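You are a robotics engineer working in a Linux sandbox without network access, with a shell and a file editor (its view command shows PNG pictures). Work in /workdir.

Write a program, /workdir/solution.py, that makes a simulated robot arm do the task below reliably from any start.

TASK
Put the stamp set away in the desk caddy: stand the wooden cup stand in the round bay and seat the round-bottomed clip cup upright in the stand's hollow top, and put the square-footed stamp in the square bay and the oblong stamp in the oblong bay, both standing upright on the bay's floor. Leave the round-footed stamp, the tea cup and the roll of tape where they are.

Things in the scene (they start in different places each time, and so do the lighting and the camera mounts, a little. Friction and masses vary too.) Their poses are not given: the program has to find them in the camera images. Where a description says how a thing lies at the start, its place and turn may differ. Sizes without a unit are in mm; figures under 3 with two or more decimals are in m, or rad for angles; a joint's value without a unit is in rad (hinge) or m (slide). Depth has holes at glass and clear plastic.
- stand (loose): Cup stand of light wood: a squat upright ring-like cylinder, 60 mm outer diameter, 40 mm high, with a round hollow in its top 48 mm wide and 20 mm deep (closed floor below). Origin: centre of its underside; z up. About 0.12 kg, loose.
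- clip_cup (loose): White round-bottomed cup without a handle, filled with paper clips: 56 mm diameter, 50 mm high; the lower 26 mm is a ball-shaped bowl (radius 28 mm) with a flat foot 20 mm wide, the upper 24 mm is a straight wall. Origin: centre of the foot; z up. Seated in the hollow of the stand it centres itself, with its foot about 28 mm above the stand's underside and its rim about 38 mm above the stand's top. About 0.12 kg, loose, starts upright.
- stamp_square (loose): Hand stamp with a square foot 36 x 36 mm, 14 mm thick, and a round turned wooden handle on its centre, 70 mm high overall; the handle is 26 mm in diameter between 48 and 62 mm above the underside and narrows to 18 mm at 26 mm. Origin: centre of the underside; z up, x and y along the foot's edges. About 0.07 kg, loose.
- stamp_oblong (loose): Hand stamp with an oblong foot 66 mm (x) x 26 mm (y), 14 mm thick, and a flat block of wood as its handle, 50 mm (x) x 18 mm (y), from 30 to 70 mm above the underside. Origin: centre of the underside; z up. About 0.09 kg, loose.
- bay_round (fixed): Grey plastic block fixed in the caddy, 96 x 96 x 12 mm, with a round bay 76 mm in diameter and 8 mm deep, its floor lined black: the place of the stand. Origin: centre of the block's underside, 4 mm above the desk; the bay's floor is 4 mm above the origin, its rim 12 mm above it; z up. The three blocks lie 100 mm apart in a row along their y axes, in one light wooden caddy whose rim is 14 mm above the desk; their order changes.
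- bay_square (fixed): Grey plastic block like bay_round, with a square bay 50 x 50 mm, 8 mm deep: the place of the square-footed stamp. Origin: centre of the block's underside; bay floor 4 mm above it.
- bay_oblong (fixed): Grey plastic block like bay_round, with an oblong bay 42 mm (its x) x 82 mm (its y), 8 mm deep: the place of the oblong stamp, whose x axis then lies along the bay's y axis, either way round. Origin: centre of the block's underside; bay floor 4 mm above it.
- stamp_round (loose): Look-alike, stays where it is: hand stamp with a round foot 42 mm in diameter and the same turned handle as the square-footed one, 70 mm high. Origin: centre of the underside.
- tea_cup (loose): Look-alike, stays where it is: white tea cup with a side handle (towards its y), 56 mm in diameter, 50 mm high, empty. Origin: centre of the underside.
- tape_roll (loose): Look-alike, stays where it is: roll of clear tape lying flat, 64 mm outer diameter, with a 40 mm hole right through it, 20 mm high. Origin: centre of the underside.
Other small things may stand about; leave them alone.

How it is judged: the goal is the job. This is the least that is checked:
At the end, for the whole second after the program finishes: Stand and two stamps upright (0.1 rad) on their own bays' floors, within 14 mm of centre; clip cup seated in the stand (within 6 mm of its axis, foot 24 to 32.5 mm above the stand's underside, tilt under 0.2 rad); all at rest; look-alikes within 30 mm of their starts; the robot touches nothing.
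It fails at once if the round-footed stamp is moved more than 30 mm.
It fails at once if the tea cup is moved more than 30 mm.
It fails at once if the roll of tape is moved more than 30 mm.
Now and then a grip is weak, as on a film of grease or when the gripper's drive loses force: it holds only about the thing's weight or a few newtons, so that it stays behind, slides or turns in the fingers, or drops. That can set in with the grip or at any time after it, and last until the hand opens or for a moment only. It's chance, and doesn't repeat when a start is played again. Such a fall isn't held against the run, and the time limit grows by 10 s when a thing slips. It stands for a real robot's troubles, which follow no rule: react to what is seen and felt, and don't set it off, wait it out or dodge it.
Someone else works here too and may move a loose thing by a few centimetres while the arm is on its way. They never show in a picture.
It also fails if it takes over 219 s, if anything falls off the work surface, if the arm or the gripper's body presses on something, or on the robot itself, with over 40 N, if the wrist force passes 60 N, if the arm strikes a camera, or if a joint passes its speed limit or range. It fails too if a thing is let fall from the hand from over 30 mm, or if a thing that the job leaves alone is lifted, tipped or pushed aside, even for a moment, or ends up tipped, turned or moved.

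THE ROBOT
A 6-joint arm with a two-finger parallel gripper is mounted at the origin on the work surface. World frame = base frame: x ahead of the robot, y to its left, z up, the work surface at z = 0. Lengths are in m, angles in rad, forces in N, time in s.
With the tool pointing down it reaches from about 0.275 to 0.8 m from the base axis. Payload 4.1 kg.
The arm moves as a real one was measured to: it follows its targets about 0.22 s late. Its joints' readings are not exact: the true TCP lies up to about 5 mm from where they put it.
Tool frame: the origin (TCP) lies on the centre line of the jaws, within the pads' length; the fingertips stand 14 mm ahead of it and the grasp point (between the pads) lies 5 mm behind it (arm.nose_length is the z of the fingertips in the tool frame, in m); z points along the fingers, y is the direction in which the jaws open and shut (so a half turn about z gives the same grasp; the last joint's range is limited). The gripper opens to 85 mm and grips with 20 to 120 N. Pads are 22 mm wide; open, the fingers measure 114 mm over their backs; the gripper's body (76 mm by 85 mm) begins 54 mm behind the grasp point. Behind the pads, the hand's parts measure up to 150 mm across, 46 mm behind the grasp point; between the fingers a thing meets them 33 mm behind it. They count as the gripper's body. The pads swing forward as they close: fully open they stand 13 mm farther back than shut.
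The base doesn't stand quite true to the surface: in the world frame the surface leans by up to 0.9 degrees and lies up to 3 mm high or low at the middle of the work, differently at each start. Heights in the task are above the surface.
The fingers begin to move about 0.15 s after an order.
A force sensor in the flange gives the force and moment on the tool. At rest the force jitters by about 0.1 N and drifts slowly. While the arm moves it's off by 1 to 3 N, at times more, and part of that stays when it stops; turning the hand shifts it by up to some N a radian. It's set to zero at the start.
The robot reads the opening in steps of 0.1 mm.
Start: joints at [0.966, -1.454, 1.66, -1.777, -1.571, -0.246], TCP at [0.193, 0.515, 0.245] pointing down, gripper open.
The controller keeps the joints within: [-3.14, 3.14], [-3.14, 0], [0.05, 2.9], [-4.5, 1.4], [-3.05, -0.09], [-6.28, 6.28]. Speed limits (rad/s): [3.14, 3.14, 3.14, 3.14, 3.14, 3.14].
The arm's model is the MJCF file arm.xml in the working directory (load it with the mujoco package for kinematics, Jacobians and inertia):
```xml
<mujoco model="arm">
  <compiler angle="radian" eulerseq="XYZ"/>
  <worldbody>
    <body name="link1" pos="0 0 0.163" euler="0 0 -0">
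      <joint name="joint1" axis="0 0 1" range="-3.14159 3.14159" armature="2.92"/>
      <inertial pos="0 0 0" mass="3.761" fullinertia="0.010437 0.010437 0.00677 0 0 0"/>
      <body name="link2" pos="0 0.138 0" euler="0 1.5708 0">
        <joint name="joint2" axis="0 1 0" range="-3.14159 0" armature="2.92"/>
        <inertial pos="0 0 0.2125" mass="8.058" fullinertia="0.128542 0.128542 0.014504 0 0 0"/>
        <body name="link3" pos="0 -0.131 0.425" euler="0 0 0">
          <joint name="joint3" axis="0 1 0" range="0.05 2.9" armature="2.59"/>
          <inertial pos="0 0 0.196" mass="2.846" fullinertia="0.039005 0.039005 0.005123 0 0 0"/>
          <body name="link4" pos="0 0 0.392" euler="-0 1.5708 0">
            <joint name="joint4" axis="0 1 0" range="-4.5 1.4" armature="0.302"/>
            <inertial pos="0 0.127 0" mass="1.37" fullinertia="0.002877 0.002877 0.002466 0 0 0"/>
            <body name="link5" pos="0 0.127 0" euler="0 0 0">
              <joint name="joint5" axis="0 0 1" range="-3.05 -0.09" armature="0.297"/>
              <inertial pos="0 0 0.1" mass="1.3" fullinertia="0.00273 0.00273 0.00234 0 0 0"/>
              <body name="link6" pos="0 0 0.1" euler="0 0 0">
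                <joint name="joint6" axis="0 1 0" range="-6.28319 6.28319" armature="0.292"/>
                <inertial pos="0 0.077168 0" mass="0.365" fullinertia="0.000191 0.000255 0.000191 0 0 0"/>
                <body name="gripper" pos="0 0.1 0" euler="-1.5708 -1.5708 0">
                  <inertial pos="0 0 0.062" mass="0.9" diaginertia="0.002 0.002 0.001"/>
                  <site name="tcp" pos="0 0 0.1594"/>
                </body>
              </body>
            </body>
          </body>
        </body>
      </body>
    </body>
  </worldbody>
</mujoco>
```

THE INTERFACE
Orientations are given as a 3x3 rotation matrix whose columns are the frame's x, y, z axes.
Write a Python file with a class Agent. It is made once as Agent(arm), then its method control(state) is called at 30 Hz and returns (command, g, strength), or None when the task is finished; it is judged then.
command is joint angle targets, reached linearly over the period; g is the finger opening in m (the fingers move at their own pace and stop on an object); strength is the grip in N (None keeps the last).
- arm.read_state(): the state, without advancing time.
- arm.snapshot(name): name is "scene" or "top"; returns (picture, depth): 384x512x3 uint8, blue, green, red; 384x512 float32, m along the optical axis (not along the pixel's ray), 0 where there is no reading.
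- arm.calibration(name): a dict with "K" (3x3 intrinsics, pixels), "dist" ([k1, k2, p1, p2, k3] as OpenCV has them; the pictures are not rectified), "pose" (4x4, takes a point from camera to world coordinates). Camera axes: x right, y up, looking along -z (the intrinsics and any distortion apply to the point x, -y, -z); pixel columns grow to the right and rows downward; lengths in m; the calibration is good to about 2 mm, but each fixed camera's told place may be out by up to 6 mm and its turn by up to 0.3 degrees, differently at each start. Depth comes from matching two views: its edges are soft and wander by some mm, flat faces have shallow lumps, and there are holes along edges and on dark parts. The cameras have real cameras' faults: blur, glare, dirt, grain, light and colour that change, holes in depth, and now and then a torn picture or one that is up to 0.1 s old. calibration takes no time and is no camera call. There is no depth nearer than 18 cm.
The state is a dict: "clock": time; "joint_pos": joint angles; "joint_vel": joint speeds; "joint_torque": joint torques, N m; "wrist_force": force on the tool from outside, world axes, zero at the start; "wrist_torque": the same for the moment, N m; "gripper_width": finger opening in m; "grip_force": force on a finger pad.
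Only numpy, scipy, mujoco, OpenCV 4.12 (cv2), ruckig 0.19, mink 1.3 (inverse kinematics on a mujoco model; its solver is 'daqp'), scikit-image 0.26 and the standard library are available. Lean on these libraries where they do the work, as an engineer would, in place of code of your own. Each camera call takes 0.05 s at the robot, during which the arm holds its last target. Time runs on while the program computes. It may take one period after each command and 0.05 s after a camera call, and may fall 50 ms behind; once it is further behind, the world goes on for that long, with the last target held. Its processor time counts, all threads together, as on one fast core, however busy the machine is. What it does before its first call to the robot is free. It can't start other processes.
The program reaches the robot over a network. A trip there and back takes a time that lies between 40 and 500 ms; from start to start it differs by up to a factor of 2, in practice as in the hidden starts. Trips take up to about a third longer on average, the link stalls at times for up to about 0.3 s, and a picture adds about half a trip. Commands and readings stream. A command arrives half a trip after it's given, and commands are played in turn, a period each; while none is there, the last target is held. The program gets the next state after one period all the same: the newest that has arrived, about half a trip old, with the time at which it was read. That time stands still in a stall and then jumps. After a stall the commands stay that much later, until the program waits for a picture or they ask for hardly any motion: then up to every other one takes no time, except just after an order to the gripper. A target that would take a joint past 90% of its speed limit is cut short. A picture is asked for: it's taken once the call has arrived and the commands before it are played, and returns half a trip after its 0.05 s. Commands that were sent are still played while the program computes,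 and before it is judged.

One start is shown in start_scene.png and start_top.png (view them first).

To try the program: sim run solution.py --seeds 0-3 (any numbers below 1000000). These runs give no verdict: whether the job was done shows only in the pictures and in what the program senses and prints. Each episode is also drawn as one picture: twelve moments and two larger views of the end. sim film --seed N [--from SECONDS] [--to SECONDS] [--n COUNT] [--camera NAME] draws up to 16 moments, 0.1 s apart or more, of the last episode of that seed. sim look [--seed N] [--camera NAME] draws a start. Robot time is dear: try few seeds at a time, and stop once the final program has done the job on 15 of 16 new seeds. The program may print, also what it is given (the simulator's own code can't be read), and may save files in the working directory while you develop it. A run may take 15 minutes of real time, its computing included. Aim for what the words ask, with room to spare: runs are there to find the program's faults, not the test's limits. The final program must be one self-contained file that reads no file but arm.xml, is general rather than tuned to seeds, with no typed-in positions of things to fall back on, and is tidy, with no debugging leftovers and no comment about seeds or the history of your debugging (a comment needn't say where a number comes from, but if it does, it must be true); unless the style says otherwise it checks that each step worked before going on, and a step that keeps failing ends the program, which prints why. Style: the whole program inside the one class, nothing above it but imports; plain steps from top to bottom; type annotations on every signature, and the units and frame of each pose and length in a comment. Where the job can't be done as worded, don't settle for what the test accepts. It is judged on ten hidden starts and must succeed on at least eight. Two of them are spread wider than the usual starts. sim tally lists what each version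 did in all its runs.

View /workdir/start_scene.png

View /workdir/start_top.png

```bash
cd /workdir; ls -la; sim --help; sim run --help; sim look --help; sim film --help; nproc; python -V
```

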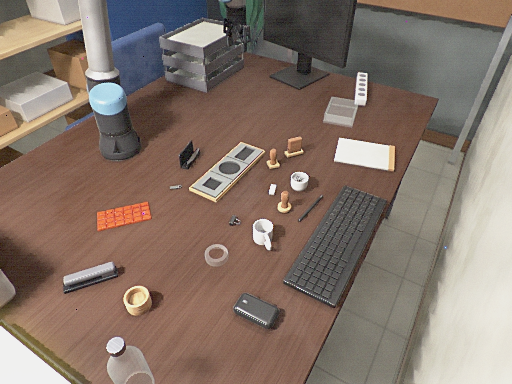

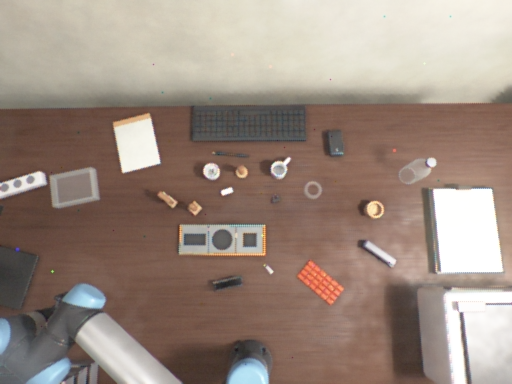

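```text
total 584
drwxr-xr-x  3 agent agent   4096 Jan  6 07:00 .
drwxr-xr-x 23 root  root    4096 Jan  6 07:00 ..
-rw-r--r--  1 agent agent   1908 Jan  1  1970 arm.xml
drwxr-xr-x  2 agent agent   4096 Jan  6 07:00 pics
-rw-r--r--  1 agent agent 350377 Jan  1  1970 start_scene.png
-rw-r--r--  1 agent agent 226331 Jan  1  1970 start_top.png
usage: sim [-h] {run,look,film,tally} ...

positional arguments:
  {run,look,film,tally}

options:
  -h, --help            show this help message and exit
usage: sim run [-h] [--seeds SEEDS] [--film] program

positional arguments:
  program

options:
  -h, --help     show this help message and exit
  --seeds SEEDS
  --film
usage: sim look [-h] [--seed SEED] [--camera CAMERA]

options:
  -h, --help       show this help message and exit
  --seed SEED
  --camera CAMERA
usage: sim film [-h] [--seed SEED] [--from START] [--to STOP] [--n N]
                [--camera CAMERA]

options:
  -h, --help       show this help message and exit
  --seed SEED
  --from START
  --to STOP
  --n N
  --camera CAMERA
4
Python 3.13.15
```

```bash
cd /workdir; mkdir -p data; cat > probe.py <<'E'
import numpy as np, pickle, time, os, glob
class Agent:
    def __init__(self, arm):
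        self.arm=arm
        print([a for a in dir(arm) if not a.startswith('_')], arm.nose_length)
    def control(self, s):
        d={'state':s}
        for n in ('top','scene'):
            d[n]={'cal':self.arm.calibration(n),'shots':[]}
            for i in range(4):
                d[n]['shots'].append(self.arm.snapshot(n))
                print(n,self.arm.read_state()['clock'])
        k=len(glob.glob('/workdir/data/p*.pkl'))
        pickle.dump(d,open(f'/workdir/data/p{k:02d}.pkl','wb'))
        print(k,s,d['top']['cal'],d['scene']['cal'])
        return None
E
sim run probe.py --seeds 0-1; ls data pics
```

```text
seed 0: ran (6.81 s)
  peaks (forces smoothed over 0.04 s; joint_speed as a share of its limit): {'wrist_N': 0.02, 'joint_speed': 0.0}
  printed:
    ['IKError', 'calibration', 'nose_length', 'read_state', 'snapshot'] 0.014
    top 0.5167
    top 1.2
    top 1.875
    top 2.5333
    scene 3.225
    scene 3.8917
    scene 4.6
    scene 5.3
    0 {'clock': 0.0, 'joint_pos': array([ 0.965892, -1.4535  ,  1.660008, -1.777296, -1.5708  , -0.246108]), 'joint_vel': array([ 7.69507681e-04, -5.73783888e-05, -8.58534870e-04, -1.84160936e-04,
           -5.94241406e-04,  4.75600324e-05]), 'joint_torque': array([-2.86945096e-02, -2.78525051e+01, -2.26668752e+01, -2.52026337e+00,
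           -1.15564406e-02,  4.19485952e-03]), 'wrist_force': array([0., 0., 0.]), 'wrist_torque': array([-7.14045370e-05, -1.00468465e-03,  6.07744192e-04]), 'grip_force': 0.0, 'gripper_width': 0.08535} {'K': array([[345.864,   0.   , 254.46 ],
           [  0.   , 345.44 , 193.212],
           [  0.   ,   0.   ,   1.   ]]), 'dist': array([-5.351e-02,  6.217e-02,  3.000e-05,  8.800e-04, -2.040e-02]), 'pose': array([[-0.00729368,  0.98226756, -0.18734257,  0.36364724],
           [-0.9999493 , -0.00846509, -0.00545351, -0.04011051],
           [-0.00694268,  0.18729329,  0.9822795 ,  1.27321737],
           [ 0.        ,  0.        ,  0.        ,  1.        ]])} {'K': array([[370.49066667,   0.        , 255.66533333],
           [  0.        , 370.33066667, 195.948     ],
           [  0.        ,   0.        ,   1.        ]]), 'dist': array([-7.390e-03, -5.318e-02, -5.800e-04,  2.000e-05,  3.621e-02]), 'pose': array([[ 0.86342119, -0.35301019,  0.3603993 ,  0.99769248],
           [ 0.50446554,  0.5980843 , -0.62274368, -0.72888476],
           [ 0.0042857 ,  0.71949911,  0.69448013,  0.82758152],
           [ 0.        ,  0.        ,  0.        ,  1.        ]])}
seed 1: ran (6.92 s)
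  peaks (forces smoothed over 0.04 s; joint_speed as a share of its limit): {'wrist_N': 0.02, 'joint_speed': 0.0}
  printed:
    ['IKError', 'calibration', 'nose_length', 'read_state', 'snapshot'] 0.014
    top 0.4667
    top 1.1583
    top 1.8667
    top 2.575
    scene 3.2833
    scene 3.9667
    scene 4.65
    scene 5.4
    1 {'clock': 0.0, 'joint_pos': array([ 0.965904, -1.4535  ,  1.659996, -1.777308, -1.5708  , -0.246096]), 'joint_vel': array([-1.38608308e-04, -2.62212210e-06, -8.72637431e-04,  3.20497098e-04,
           -1.51024731e-04,  7.99528904e-04]), 'joint_torque': array([-3.94214840e-01, -2.72983524e+01, -2.27448657e+01, -2.54220948e+00,
           -7.77283467e-03,  9.80911488e-03]), 'wrist_force': array([0., 0., 0.]), 'wrist_torque': array([0.01164487, 0.0077628 , 0.00438791]), 'grip_force': 0.0, 'gripper_width': 0.08535} {'K': array([[345.864,   0.   , 254.46 ],
           [  0.   , 345.44 , 193.212],
           [  0.   ,   0.   ,   1.   ]]), 'dist': array([-5.351e-02,  6.217e-02,  3.000e-05,  8.800e-04, -2.040e-02]), 'pose': array([[-2.01885007e-02,  9.83140692e-01, -1.81732783e-01,
             3.60997941e-01],
           [-9.99792244e-01, -2.03628722e-02,  9.06485249e-04,
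            -1.81625200e-02],
           [-2.80939890e-03,  1.81713327e-01,  9.83347535e-01,
             1.29513885e+00],
           [ 0.00000000e+00,  0.00000000e+00,  0.00000000e+00,
             1.00000000e+00]])} {'K': array([[370.49066667,   0.        , 255.66533333],
           [  0.        , 370.33066667, 195.948     ],
           [  0.        ,   0.        ,   1.        ]]), 'dist': array([-7.390e-03, -5.318e-02, -5.800e-04,  2.000e-05,  3.621e-02]), 'pose': array([[ 0.8679336 , -0.32837743,  0.37263859,  1.0105016 ],
           [ 0.49664709,  0.58245891, -0.64349304, -0.74497129],
           [-0.00573808,  0.7435791 ,  0.66862335,  0.78939083],
           [ 0.        ,  0.        ,  0.        ,  1.        ]])}
2 run
data:
p00.pkl
p01.pkl

pics:
```

```bash
cd /workdir; sed -i 's/print(n,self.arm.read_state.*$/pass/; s/print(k,s,.*/print(k, self.arm.read_state()["clock"])/; s/;* *print(\[a for.*/pass/; s/^pass/        pass/' probe.py; cat probe.py; sim run probe.py --seeds 2-11 | grep -v peaks; cat > v.py <<'E'
import pickle,cv2,numpy as np,glob
fs=sorted(glob.glob('data/p*.pkl'))
for cam in('top','scene'):
    ims=[pickle.load(open(f,'rb'))[cam]['shots'][0][0] for f in fs]
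    for j in range(2):
        I=ims[6*j:6*j+6]
        cv2.imwrite(f'pics/all_{cam}{j}.png',np.vstack([np.hstack(I[:3]),np.hstack(I[3:])]))
E
python v.py
```

```text
import numpy as np, pickle, time, os, glob
class Agent:
    def __init__(self, arm):
        self.arm=arm
        pass
    def control(self, s):
        d={'state':s}
        for n in ('top','scene'):
            d[n]={'cal':self.arm.calibration(n),'shots':[]}
            for i in range(4):
                d[n]['shots'].append(self.arm.snapshot(n))
                pass
        k=len(glob.glob('/workdir/data/p*.pkl'))
        pickle.dump(d,open(f'/workdir/data/p{k:02d}.pkl','wb'))
        print(k, self.arm.read_state()["clock"])
        return None
seed 2: ran (5.08 s)
  printed:
    2 3.6417
seed 3: ran (6.76 s)
  printed:
    3 5.2417
seed 4: ran (6.49 s)
  printed:
    4 4.9917
seed 5: ran (7.75 s)
  printed:
    5 6.1833
seed 6: ran (7.48 s)
  printed:
    7 5.925
seed 7: ran (5.03 s)
  printed:
    6 3.5917
seed 8: ran (6.46 s)
  printed:
    8 4.9417
seed 9: ran (6.23 s)
  printed:
    9 4.725
seed 10: ran (6.02 s)
  printed:
    10 4.5417
seed 11: ran (5.53 s)
  printed:
    11 4.0667
10 run
```

```bash
cd /workdir; mv data/p06.pkl data/t; mv data/p07.pkl data/p06.pkl; mv data/t data/p07.pkl; python v.py
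```

View /workdir/pics/all_top0.png

View /workdir/pics/all_top1.png

View /workdir/pics/all_scene0.png

View /workdir/pics/all_scene1.png

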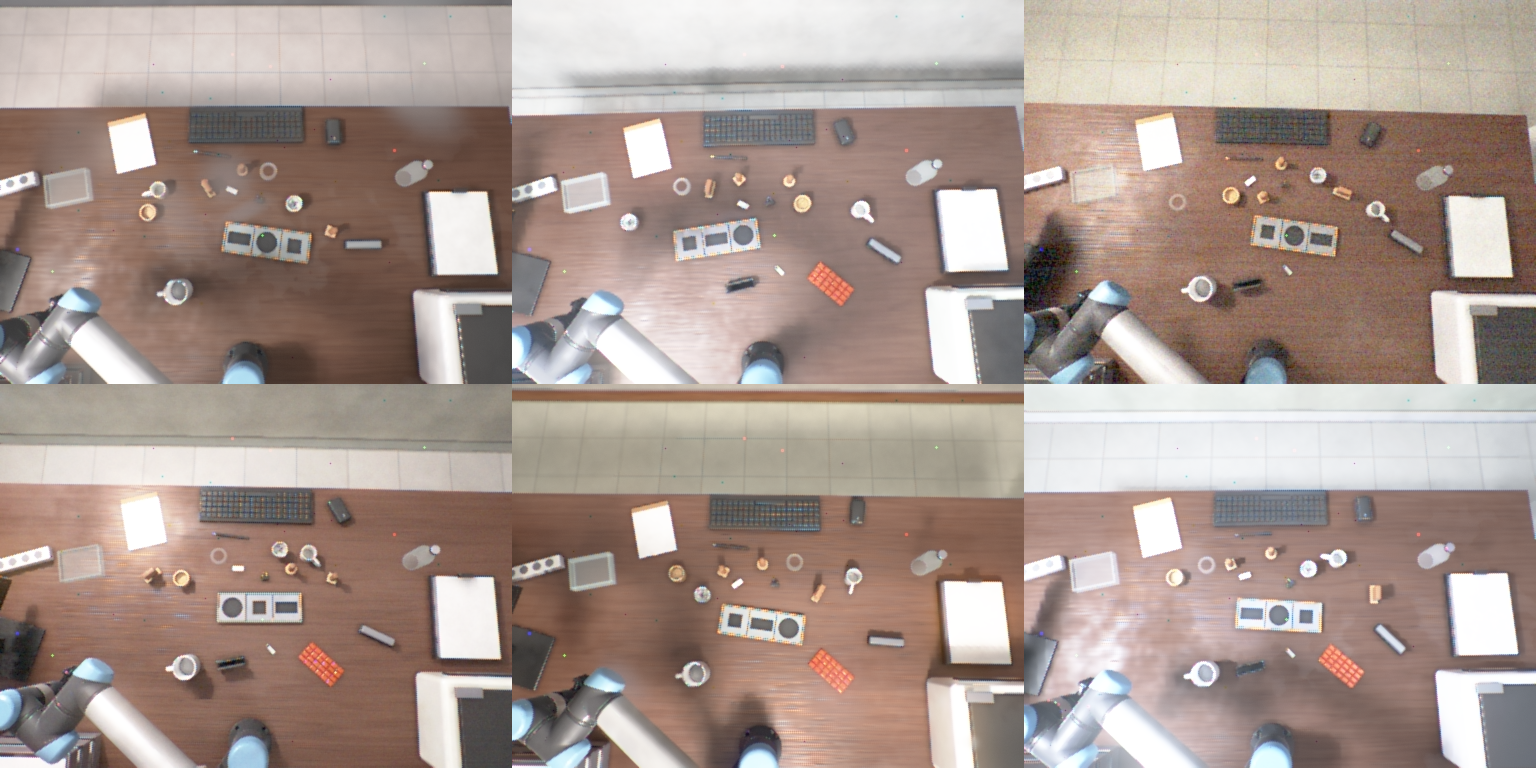

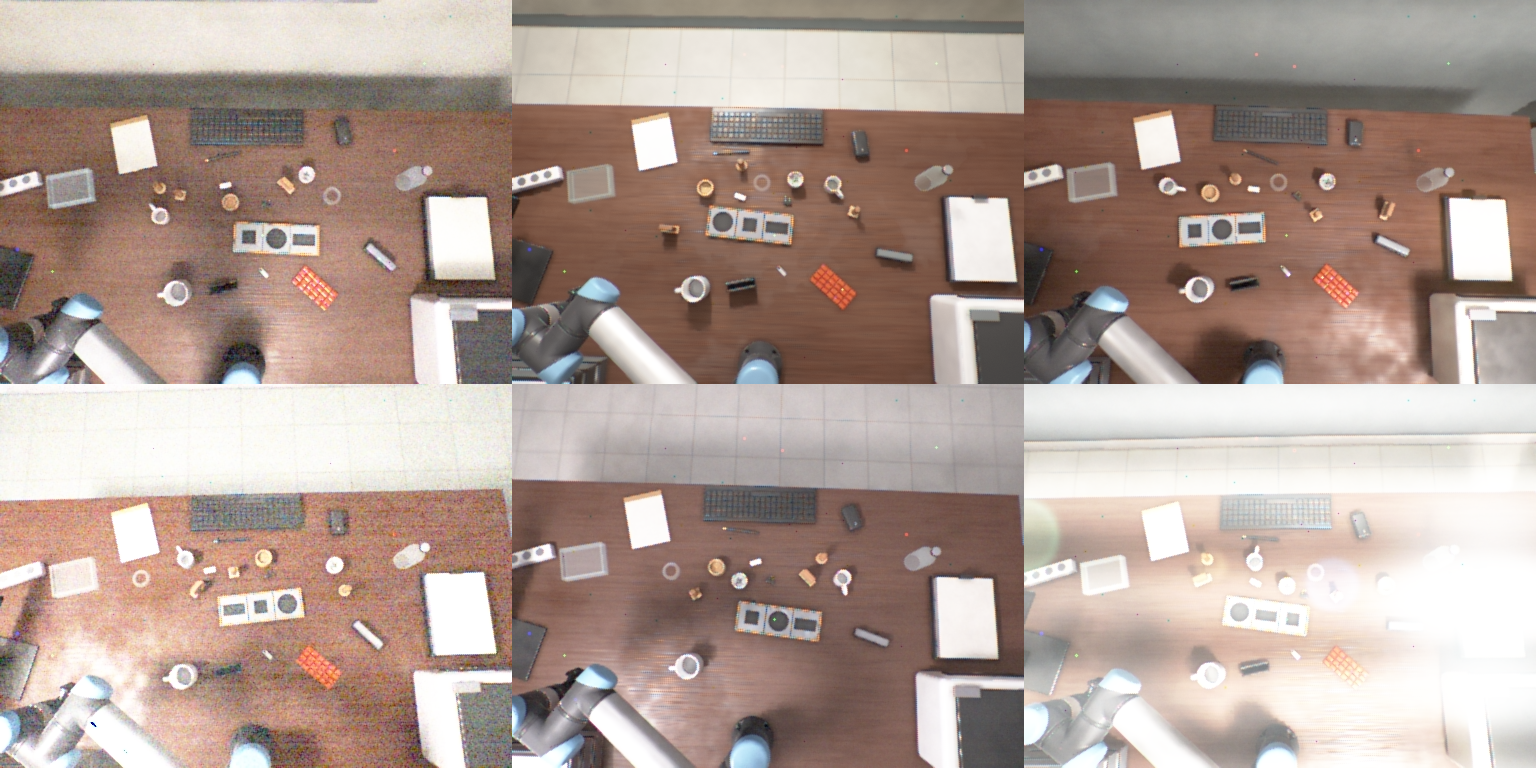

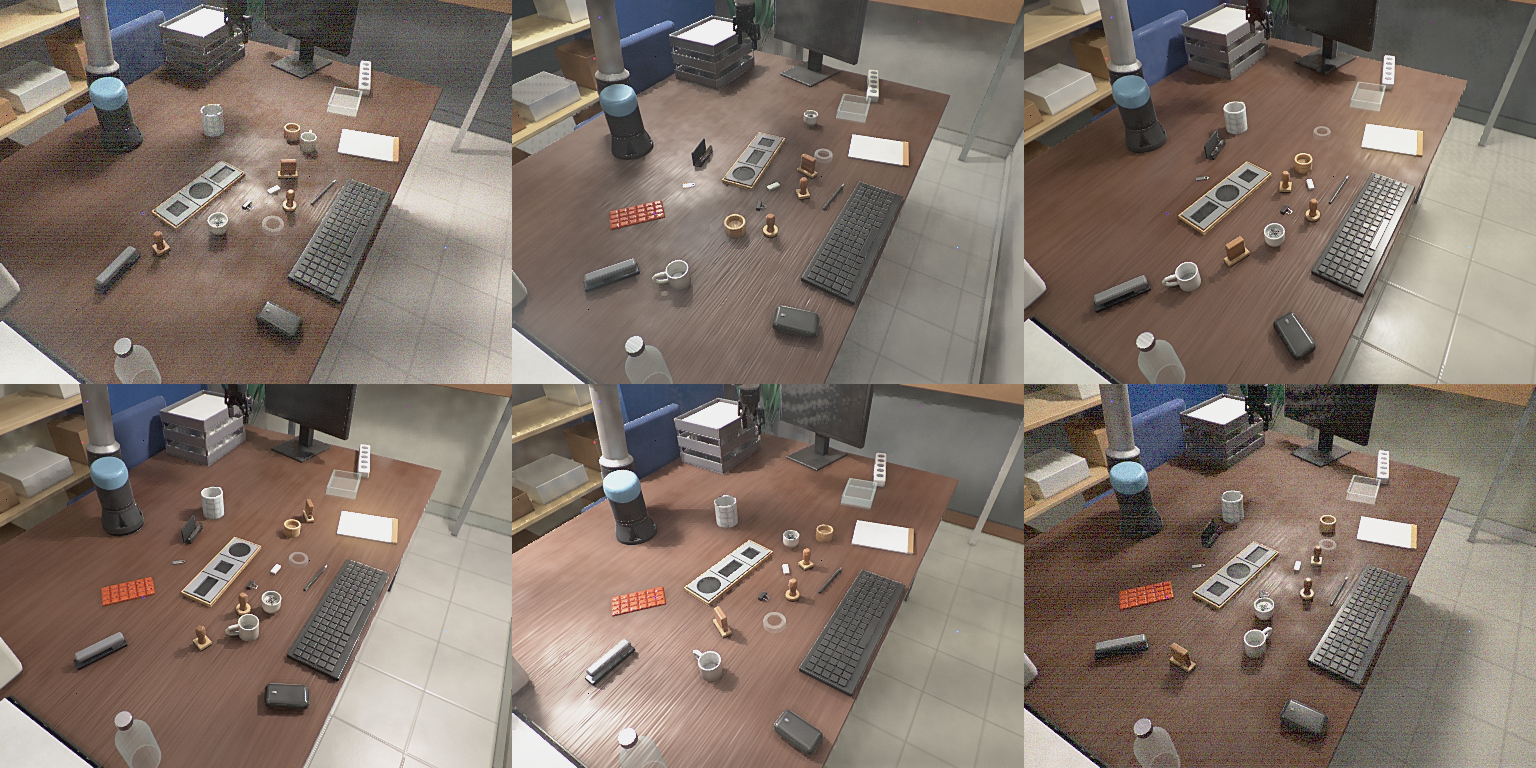

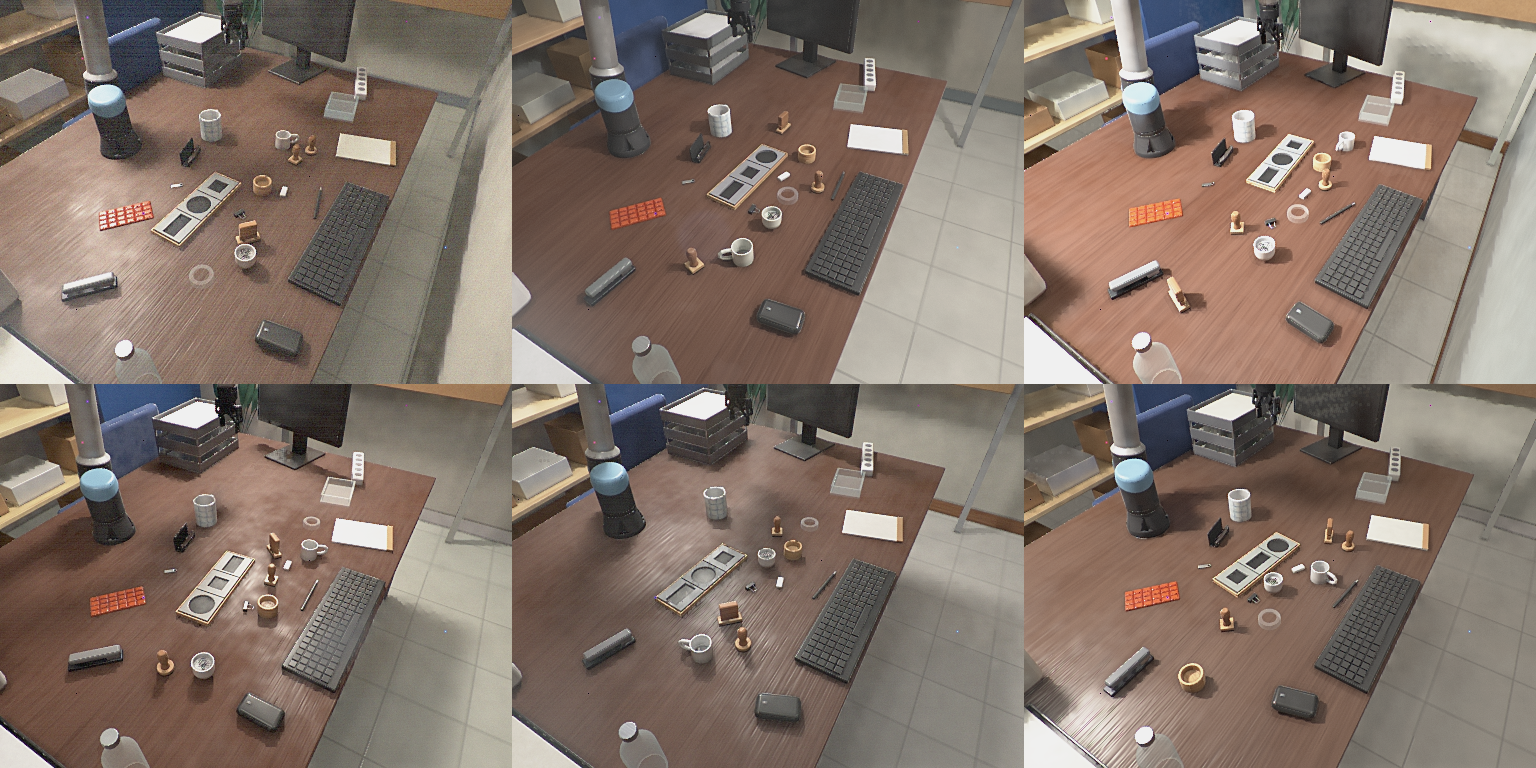

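```bash
cd /workdir; cat > lib.py <<'E'
import pickle,cv2,numpy as np,glob
def load(k): return pickle.load(open(f'data/p{k:02d}.pkl','rb'))
def rays(cal):
    u,v=np.meshgrid(np.arange(512.),np.arange(384.))
    p=cv2.undistortPoints(np.stack([u,v],-1).reshape(-1,1,2),cal['K'],cal['dist']).reshape(384,512,2)
    return np.stack([p[...,0],-p[...,1],-np.ones((384,512))],-1)@cal['pose'][:3,:3].T
def cloud(c):
    D=np.stack([s[1] for s in c['shots']]); n=(D>0).sum(0)
    d=D.sum(0)/np.maximum(n,1)
    P=rays(c['cal'])*d[...,None]+c['cal']['pose'][:3,3]
    return P,n>0,np.mean([s[0] for s in c['shots']],0)
def plane(P,ok):
    m=ok&(P[...,0]>.2)&(P[...,0]<.75)&(abs(P[...,1])<.5)&(abs(P[...,2])<.04)
    Q=P[m];A=np.c_[Q[:,:2],np.ones(len(Q))];w=np.ones(len(Q),bool)
    for t in(.01,.006,.004,.004):
        c=np.linalg.lstsq(A[w],Q[w,2],rcond=None)[0];r=Q[:,2]-A@c;w=abs(r)<t
    return c,r[w].std()
E
cat > v.py <<'E'
from lib import *
import sys
for k in range(12):
    d=load(k);out=[]
    for cam,roi,z in(('top',(140,275,100,400),4),('scene',(100,320,110,380),3)):
        P,ok,I=cloud(d[cam]);c,s=plane(P,ok)
        D=np.stack([s[1] for s in d[cam]['shots']]);a=(D>0).all(0)
        print(k,cam,c.round(4),round(c@[.5,0,1],4),s.round(4),'temporal',np.median(D.std(0)[a]).round(4))
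        h=P[...,2]-P[...,:2]@c[:2]-c[2]
        H=cv2.applyColorMap(np.clip((h+.01)/.085*255,0,255).astype('u1'),cv2.COLORMAP_TURBO);H[~ok]=0
        o=[cv2.resize(X[roi[0]:roi[1],roi[2]:roi[3]].astype('u1'),None,fx=z,fy=z,interpolation=cv2.INTER_NEAREST) for X in(I,H)]
        cv2.imwrite(f'pics/d_{cam}{k}.png',np.vstack(o) if cam=='top' else np.hstack(o))
E
python v.py
```

View /workdir/pics/d_top0.png

View /workdir/pics/d_scene0.png

View /workdir/pics/d_top11.png

View /workdir/pics/d_scene3.png

```text
0 top [-0.0011  0.0095  0.0032] 0.0026 0.0019 temporal 0.0028
0 scene [-0.0054  0.0131  0.0118] 0.009 0.0017 temporal 0.0029
1 top [-0.0155  0.0035  0.0131] 0.0054 0.0019 temporal 0.0028
1 scene [-0.0136  0.0004  0.0077] 0.0009 0.0017 temporal 0.0029
2 top [0.0057 0.0106 0.0074] 0.0103 0.0019 temporal 0.0029
2 scene [ 0.0015  0.0155 -0.0023] -0.0016 0.0017 temporal 0.0029
3 top [ 0.0134  0.0009 -0.0073] -0.0006 0.0019 temporal 0.0029
3 scene [ 0.0159  0.0019 -0.0165] -0.0085 0.0017 temporal 0.003
4 top [-0.0102 -0.0013  0.0015] -0.0036 0.0019 temporal 0.003
4 scene [-0.0136 -0.0036  0.0163] 0.0095 0.0017 temporal 0.003
5 top [-0.0023  0.0141 -0.0017] -0.0029 0.0019 temporal 0.0029
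5 scene [-0.0042  0.0101 -0.0001] -0.0022 0.0018 temporal 0.003
6 top [-0.0107  0.0003  0.0067] 0.0014 0.0019 temporal 0.0028
6 scene [-0.0096  0.0045  0.017 ] 0.0122 0.0017 temporal 0.0027
7 top [ 0.0123  0.0118 -0.0024] 0.0038 0.0019 temporal 0.0028
7 scene [0.0038 0.0131 0.0036] 0.0055 0.0017 temporal 0.0028
8 top [-0.0075 -0.0029  0.0034] -0.0003 0.0019 temporal 0.0027
8 scene [-0.0032 -0.0041 -0.0013] -0.0029 0.0017 temporal 0.0029
9 top [-0.0109 -0.0064  0.0081] 0.0026 0.0019 temporal 0.0029
9 scene [-0.0092 -0.0008  0.0032] -0.0014 0.0017 temporal 0.0029
10 top [-0.0114  0.0091  0.0056] -0.0002 0.0019 temporal 0.0029
10 scene [-0.0082  0.009   0.0105] 0.0064 0.0017 temporal 0.0029
11 top [ 0.0023 -0.0053 -0.0017] -0.0005 0.0019 temporal 0.003
11 scene [ 0.0032 -0.0049 -0.0052] -0.0036 0.0017 temporal 0.0029
```

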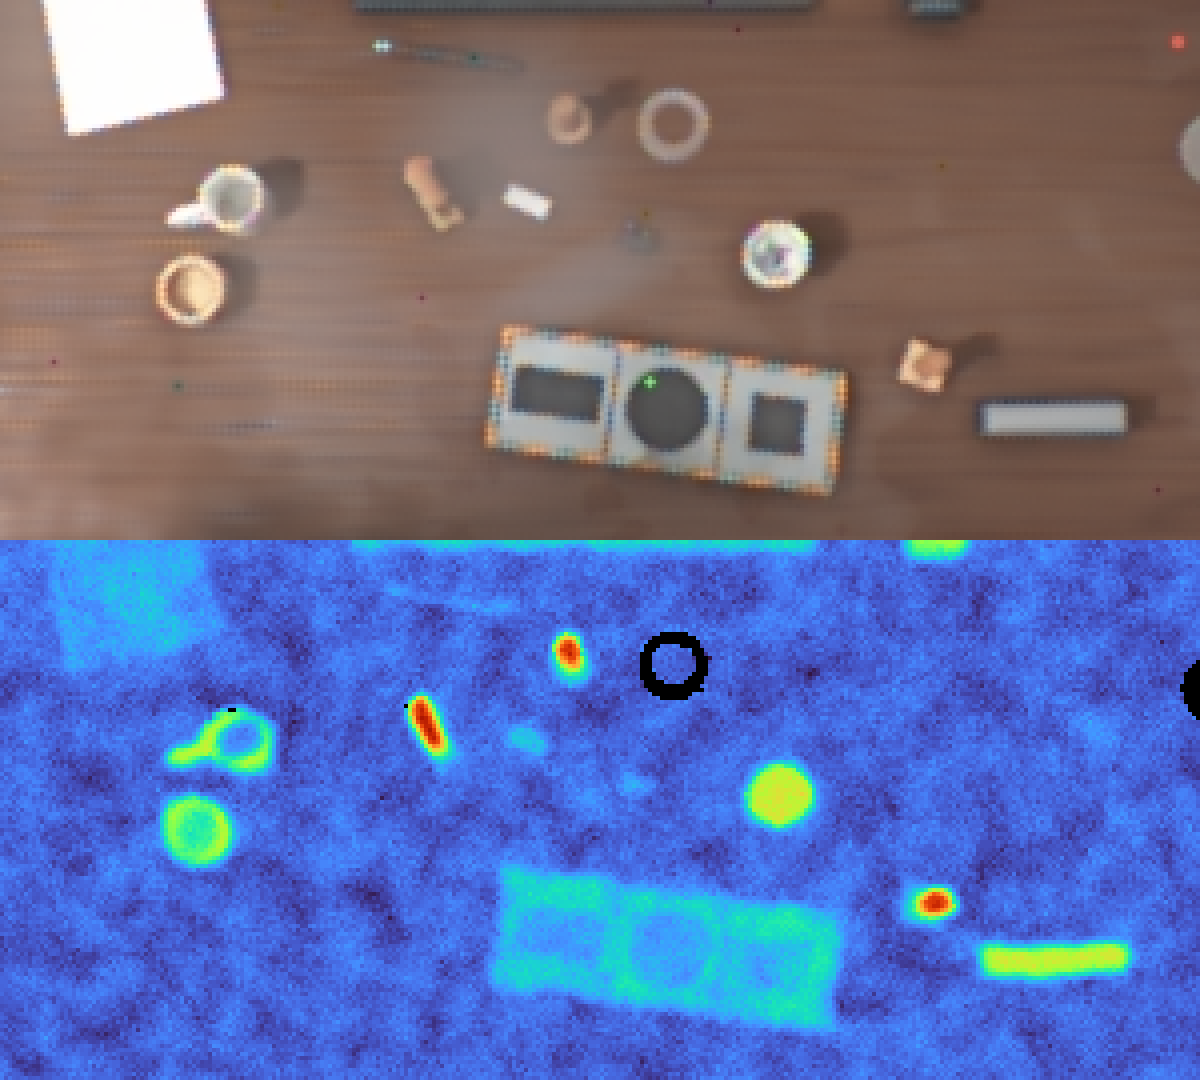

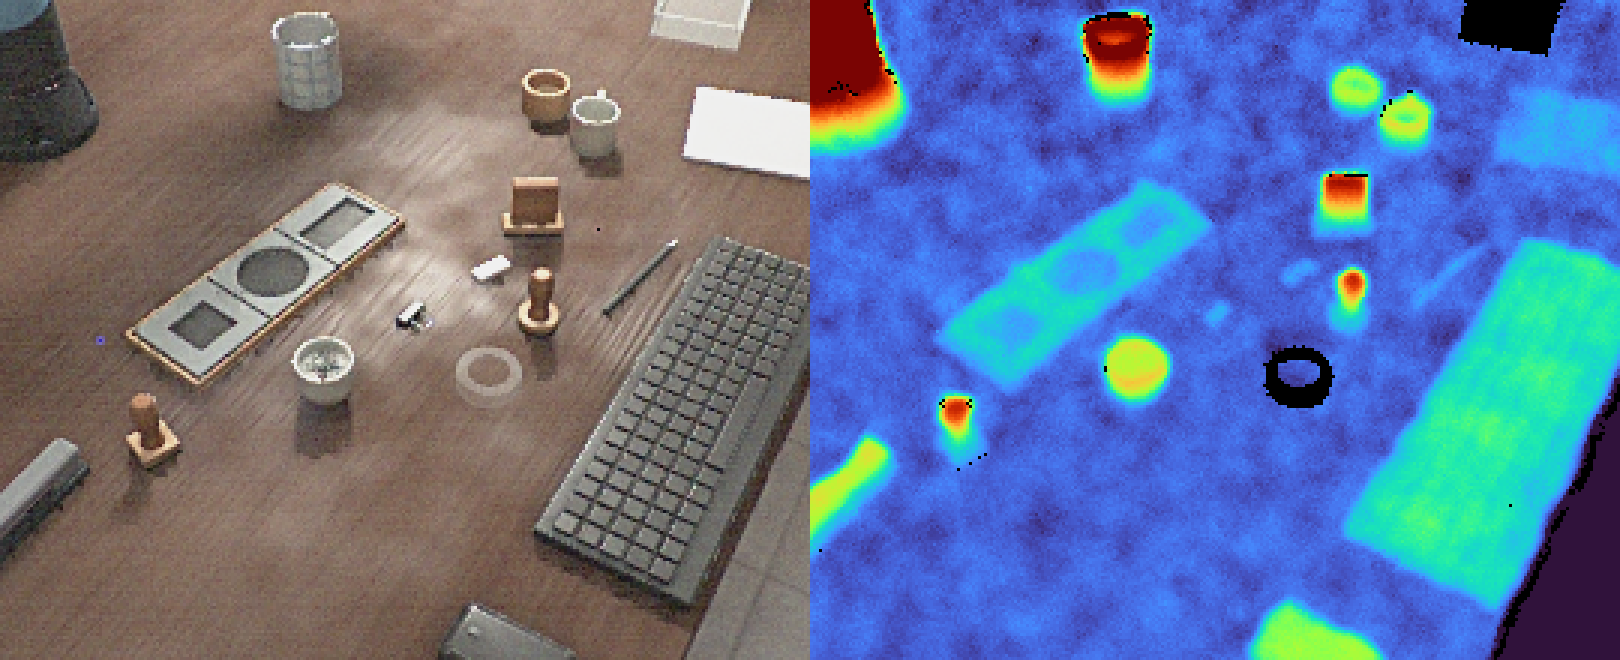

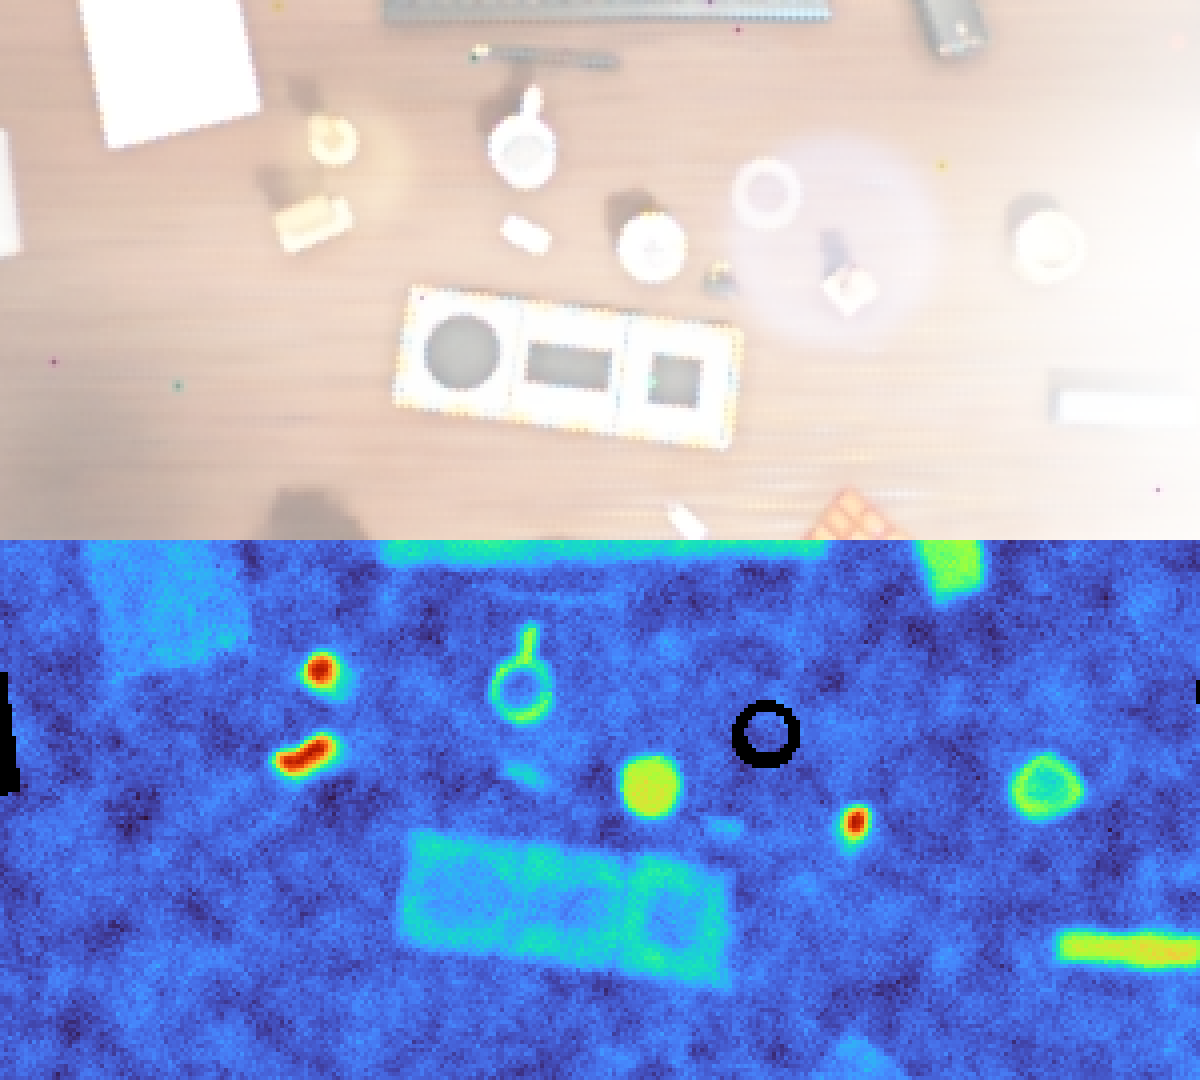

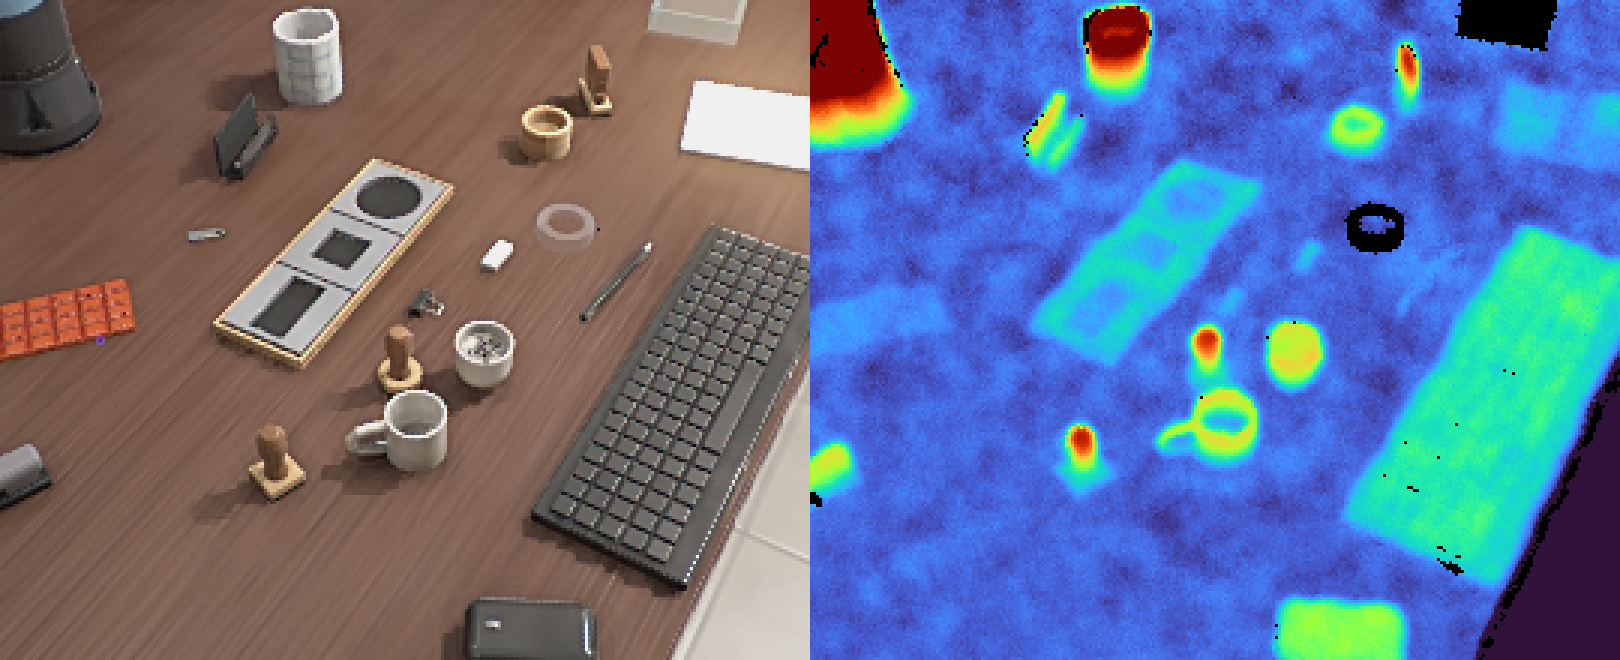

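```bash
cd /workdir; cat > v.py <<'E'
from lib import *
for k in range(12):
    d=load(k)
    for cam in('top','scene'):
        I=np.stack([s[0] for s in d[cam]['shots']]).astype('f4').mean(-1);M=np.median(I,0)
        D=np.stack([s[1] for s in d[cam]['shots']])
        print(k,cam,[round(float(abs(i-M).mean(1).max()),1) for i in I],[np.round(cv2.phaseCorrelate(i,M)[0],2).tolist() for i in I],(D==0).mean((1,2)).round(3))
ims=[]
for k,(y,x) in((0,(185,215)),(3,(195,180)),(4,(160,180)),(11,(125,180))):
    d=load(k);I=np.mean([s[0] for s in d['scene']['shots']],0).astype('u1')
    ims.append(cv2.resize(I[y:y+85,x:x+125] if k else I[150:235,195:320],None,fx=6,fy=6,interpolation=cv2.INTER_CUBIC))
cv2.imwrite('pics/z.png',np.vstack([np.hstack(ims[:2]),np.hstack(ims[2:])]))
E
python v.py
```

View /workdir/pics/z.png

```text
0 top [2.1, 1.8, 0.7, 0.7] [[0.0, -0.0], [0.0, -0.0], [-0.0, 0.01], [-0.0, -0.0]] [0.056 0.056 0.055 0.055]
0 scene [17.9, 15.0, 14.8, 19.8] [[0.01, -0.0], [-0.01, 0.01], [-0.0, 0.01], [-0.0, 0.02]] [0.126 0.129 0.131 0.134]
1 top [0.5, 0.5, 0.5, 0.5] [[0.0, 0.0], [-0.0, 0.0], [0.0, -0.01], [0.0, -0.0]] [0.055 0.054 0.054 0.054]
1 scene [4.2, 4.4, 2.6, 2.6] [[0.0, -0.0], [0.0, -0.0], [0.0, 0.0], [-0.0, 0.0]] [0.123 0.124 0.124 0.125]
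2 top [7.8, 7.8, 7.3, 11.2] [[-0.01, -0.0], [0.01, -0.02], [0.01, 0.02], [0.01, 0.0]] [0.065 0.066 0.068 0.068]
2 scene [2.6, 1.2, 1.1, 2.7] [[0.0, -0.0], [-0.0, 0.0], [-0.0, -0.01], [0.0, 0.0]] [0.133 0.128 0.135 0.132]
3 top [3.5, 4.1, 9.7, 3.0] [[-0.01, 0.0], [0.01, 0.01], [0.0, 0.01], [0.0, 0.0]] [0.052 0.051 0.052 0.052]
3 scene [1.8, 3.9, 2.2, 3.2] [[-0.0, 0.0], [-0.0, -0.0], [0.0, -0.0], [-0.0, 0.0]] [0.131 0.129 0.134 0.131]
4 top [9.5, 5.7, 9.3, 14.9] [[0.0, -0.01], [-0.0, -0.0], [0.0, 0.0], [0.0, 0.0]] [0.058 0.061 0.059 0.062]
4 scene [4.5, 7.9, 3.0, 3.1] [[0.0, -0.0], [0.0, -0.0], [-0.0, 0.0], [0.0, -0.0]] [0.12  0.117 0.116 0.117]
5 top [1.0, 7.9, 0.7, 0.9] [[-0.0, 0.0], [0.0, 0.0], [-0.0, -0.0], [0.0, -0.0]] [0.057 0.055 0.056 0.056]
5 scene [10.6, 12.0, 13.6, 12.2] [[-0.02, 0.0], [-0.01, -0.0], [0.0, 0.0], [0.01, 0.0]] [0.133 0.139 0.136 0.144]
6 top [7.8, 8.6, 8.7, 9.6] [[0.01, -0.0], [0.01, -0.01], [-0.01, -0.01], [-0.03, 0.01]] [0.04  0.043 0.04  0.04 ]
6 scene [7.3, 5.8, 5.2, 5.9] [[0.0, -0.01], [-0.01, -0.0], [0.01, 0.01], [-0.0, 0.0]] [0.148 0.15  0.148 0.147]
7 top [1.4, 0.7, 1.7, 5.1] [[0.0, 0.0], [-0.0, -0.0], [-0.0, -0.0], [0.0, -0.0]] [0.061 0.06  0.064 0.062]
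7 scene [1.3, 1.4, 1.2, 1.2] [[-0.0, 0.0], [0.0, -0.01], [-0.0, -0.0], [-0.0, 0.0]] [0.125 0.123 0.124 0.121]
8 top [12.0, 4.6, 5.1, 12.8] [[-0.01, 0.01], [0.0, -0.0], [0.0, 0.0], [0.01, 0.01]] [0.045 0.047 0.043 0.043]
8 scene [0.9, 0.9, 0.9, 1.0] [[0.0, 0.0], [-0.0, -0.0], [0.0, -0.0], [0.0, 0.0]] [0.131 0.135 0.13  0.132]
9 top [8.7, 8.2, 8.9, 13.5] [[-0.01, -0.01], [-0.01, -0.01], [-0.02, 0.01], [0.04, 0.05]] [0.061 0.06  0.068 0.063]
9 scene [2.6, 2.6, 3.0, 2.7] [[0.0, 0.0], [-0.0, -0.0], [-0.0, -0.0], [0.01, -0.0]] [0.146 0.146 0.143 0.145]
10 top [2.6, 1.2, 9.2, 1.7] [[0.01, -0.0], [-0.0, -0.0], [-0.0, -0.0], [0.01, 0.01]] [0.056 0.054 0.055 0.055]
10 scene [1.9, 1.7, 1.8, 1.7] [[0.01, -0.0], [0.0, -0.0], [0.0, -0.0], [-0.0, 0.0]] [0.122 0.127 0.125 0.125]
11 top [16.9, 15.7, 46.9, 33.2] [[0.02, -0.01], [0.01, 0.0], [-0.01, 0.02], [0.0, -0.04]] [0.059 0.064 0.064 0.058]
11 scene [1.0, 1.0, 1.0, 1.0] [[-0.0, 0.0], [0.01, -0.0], [0.0, 0.0], [-0.0, -0.0]] [0.124 0.127 0.126 0.123]
```

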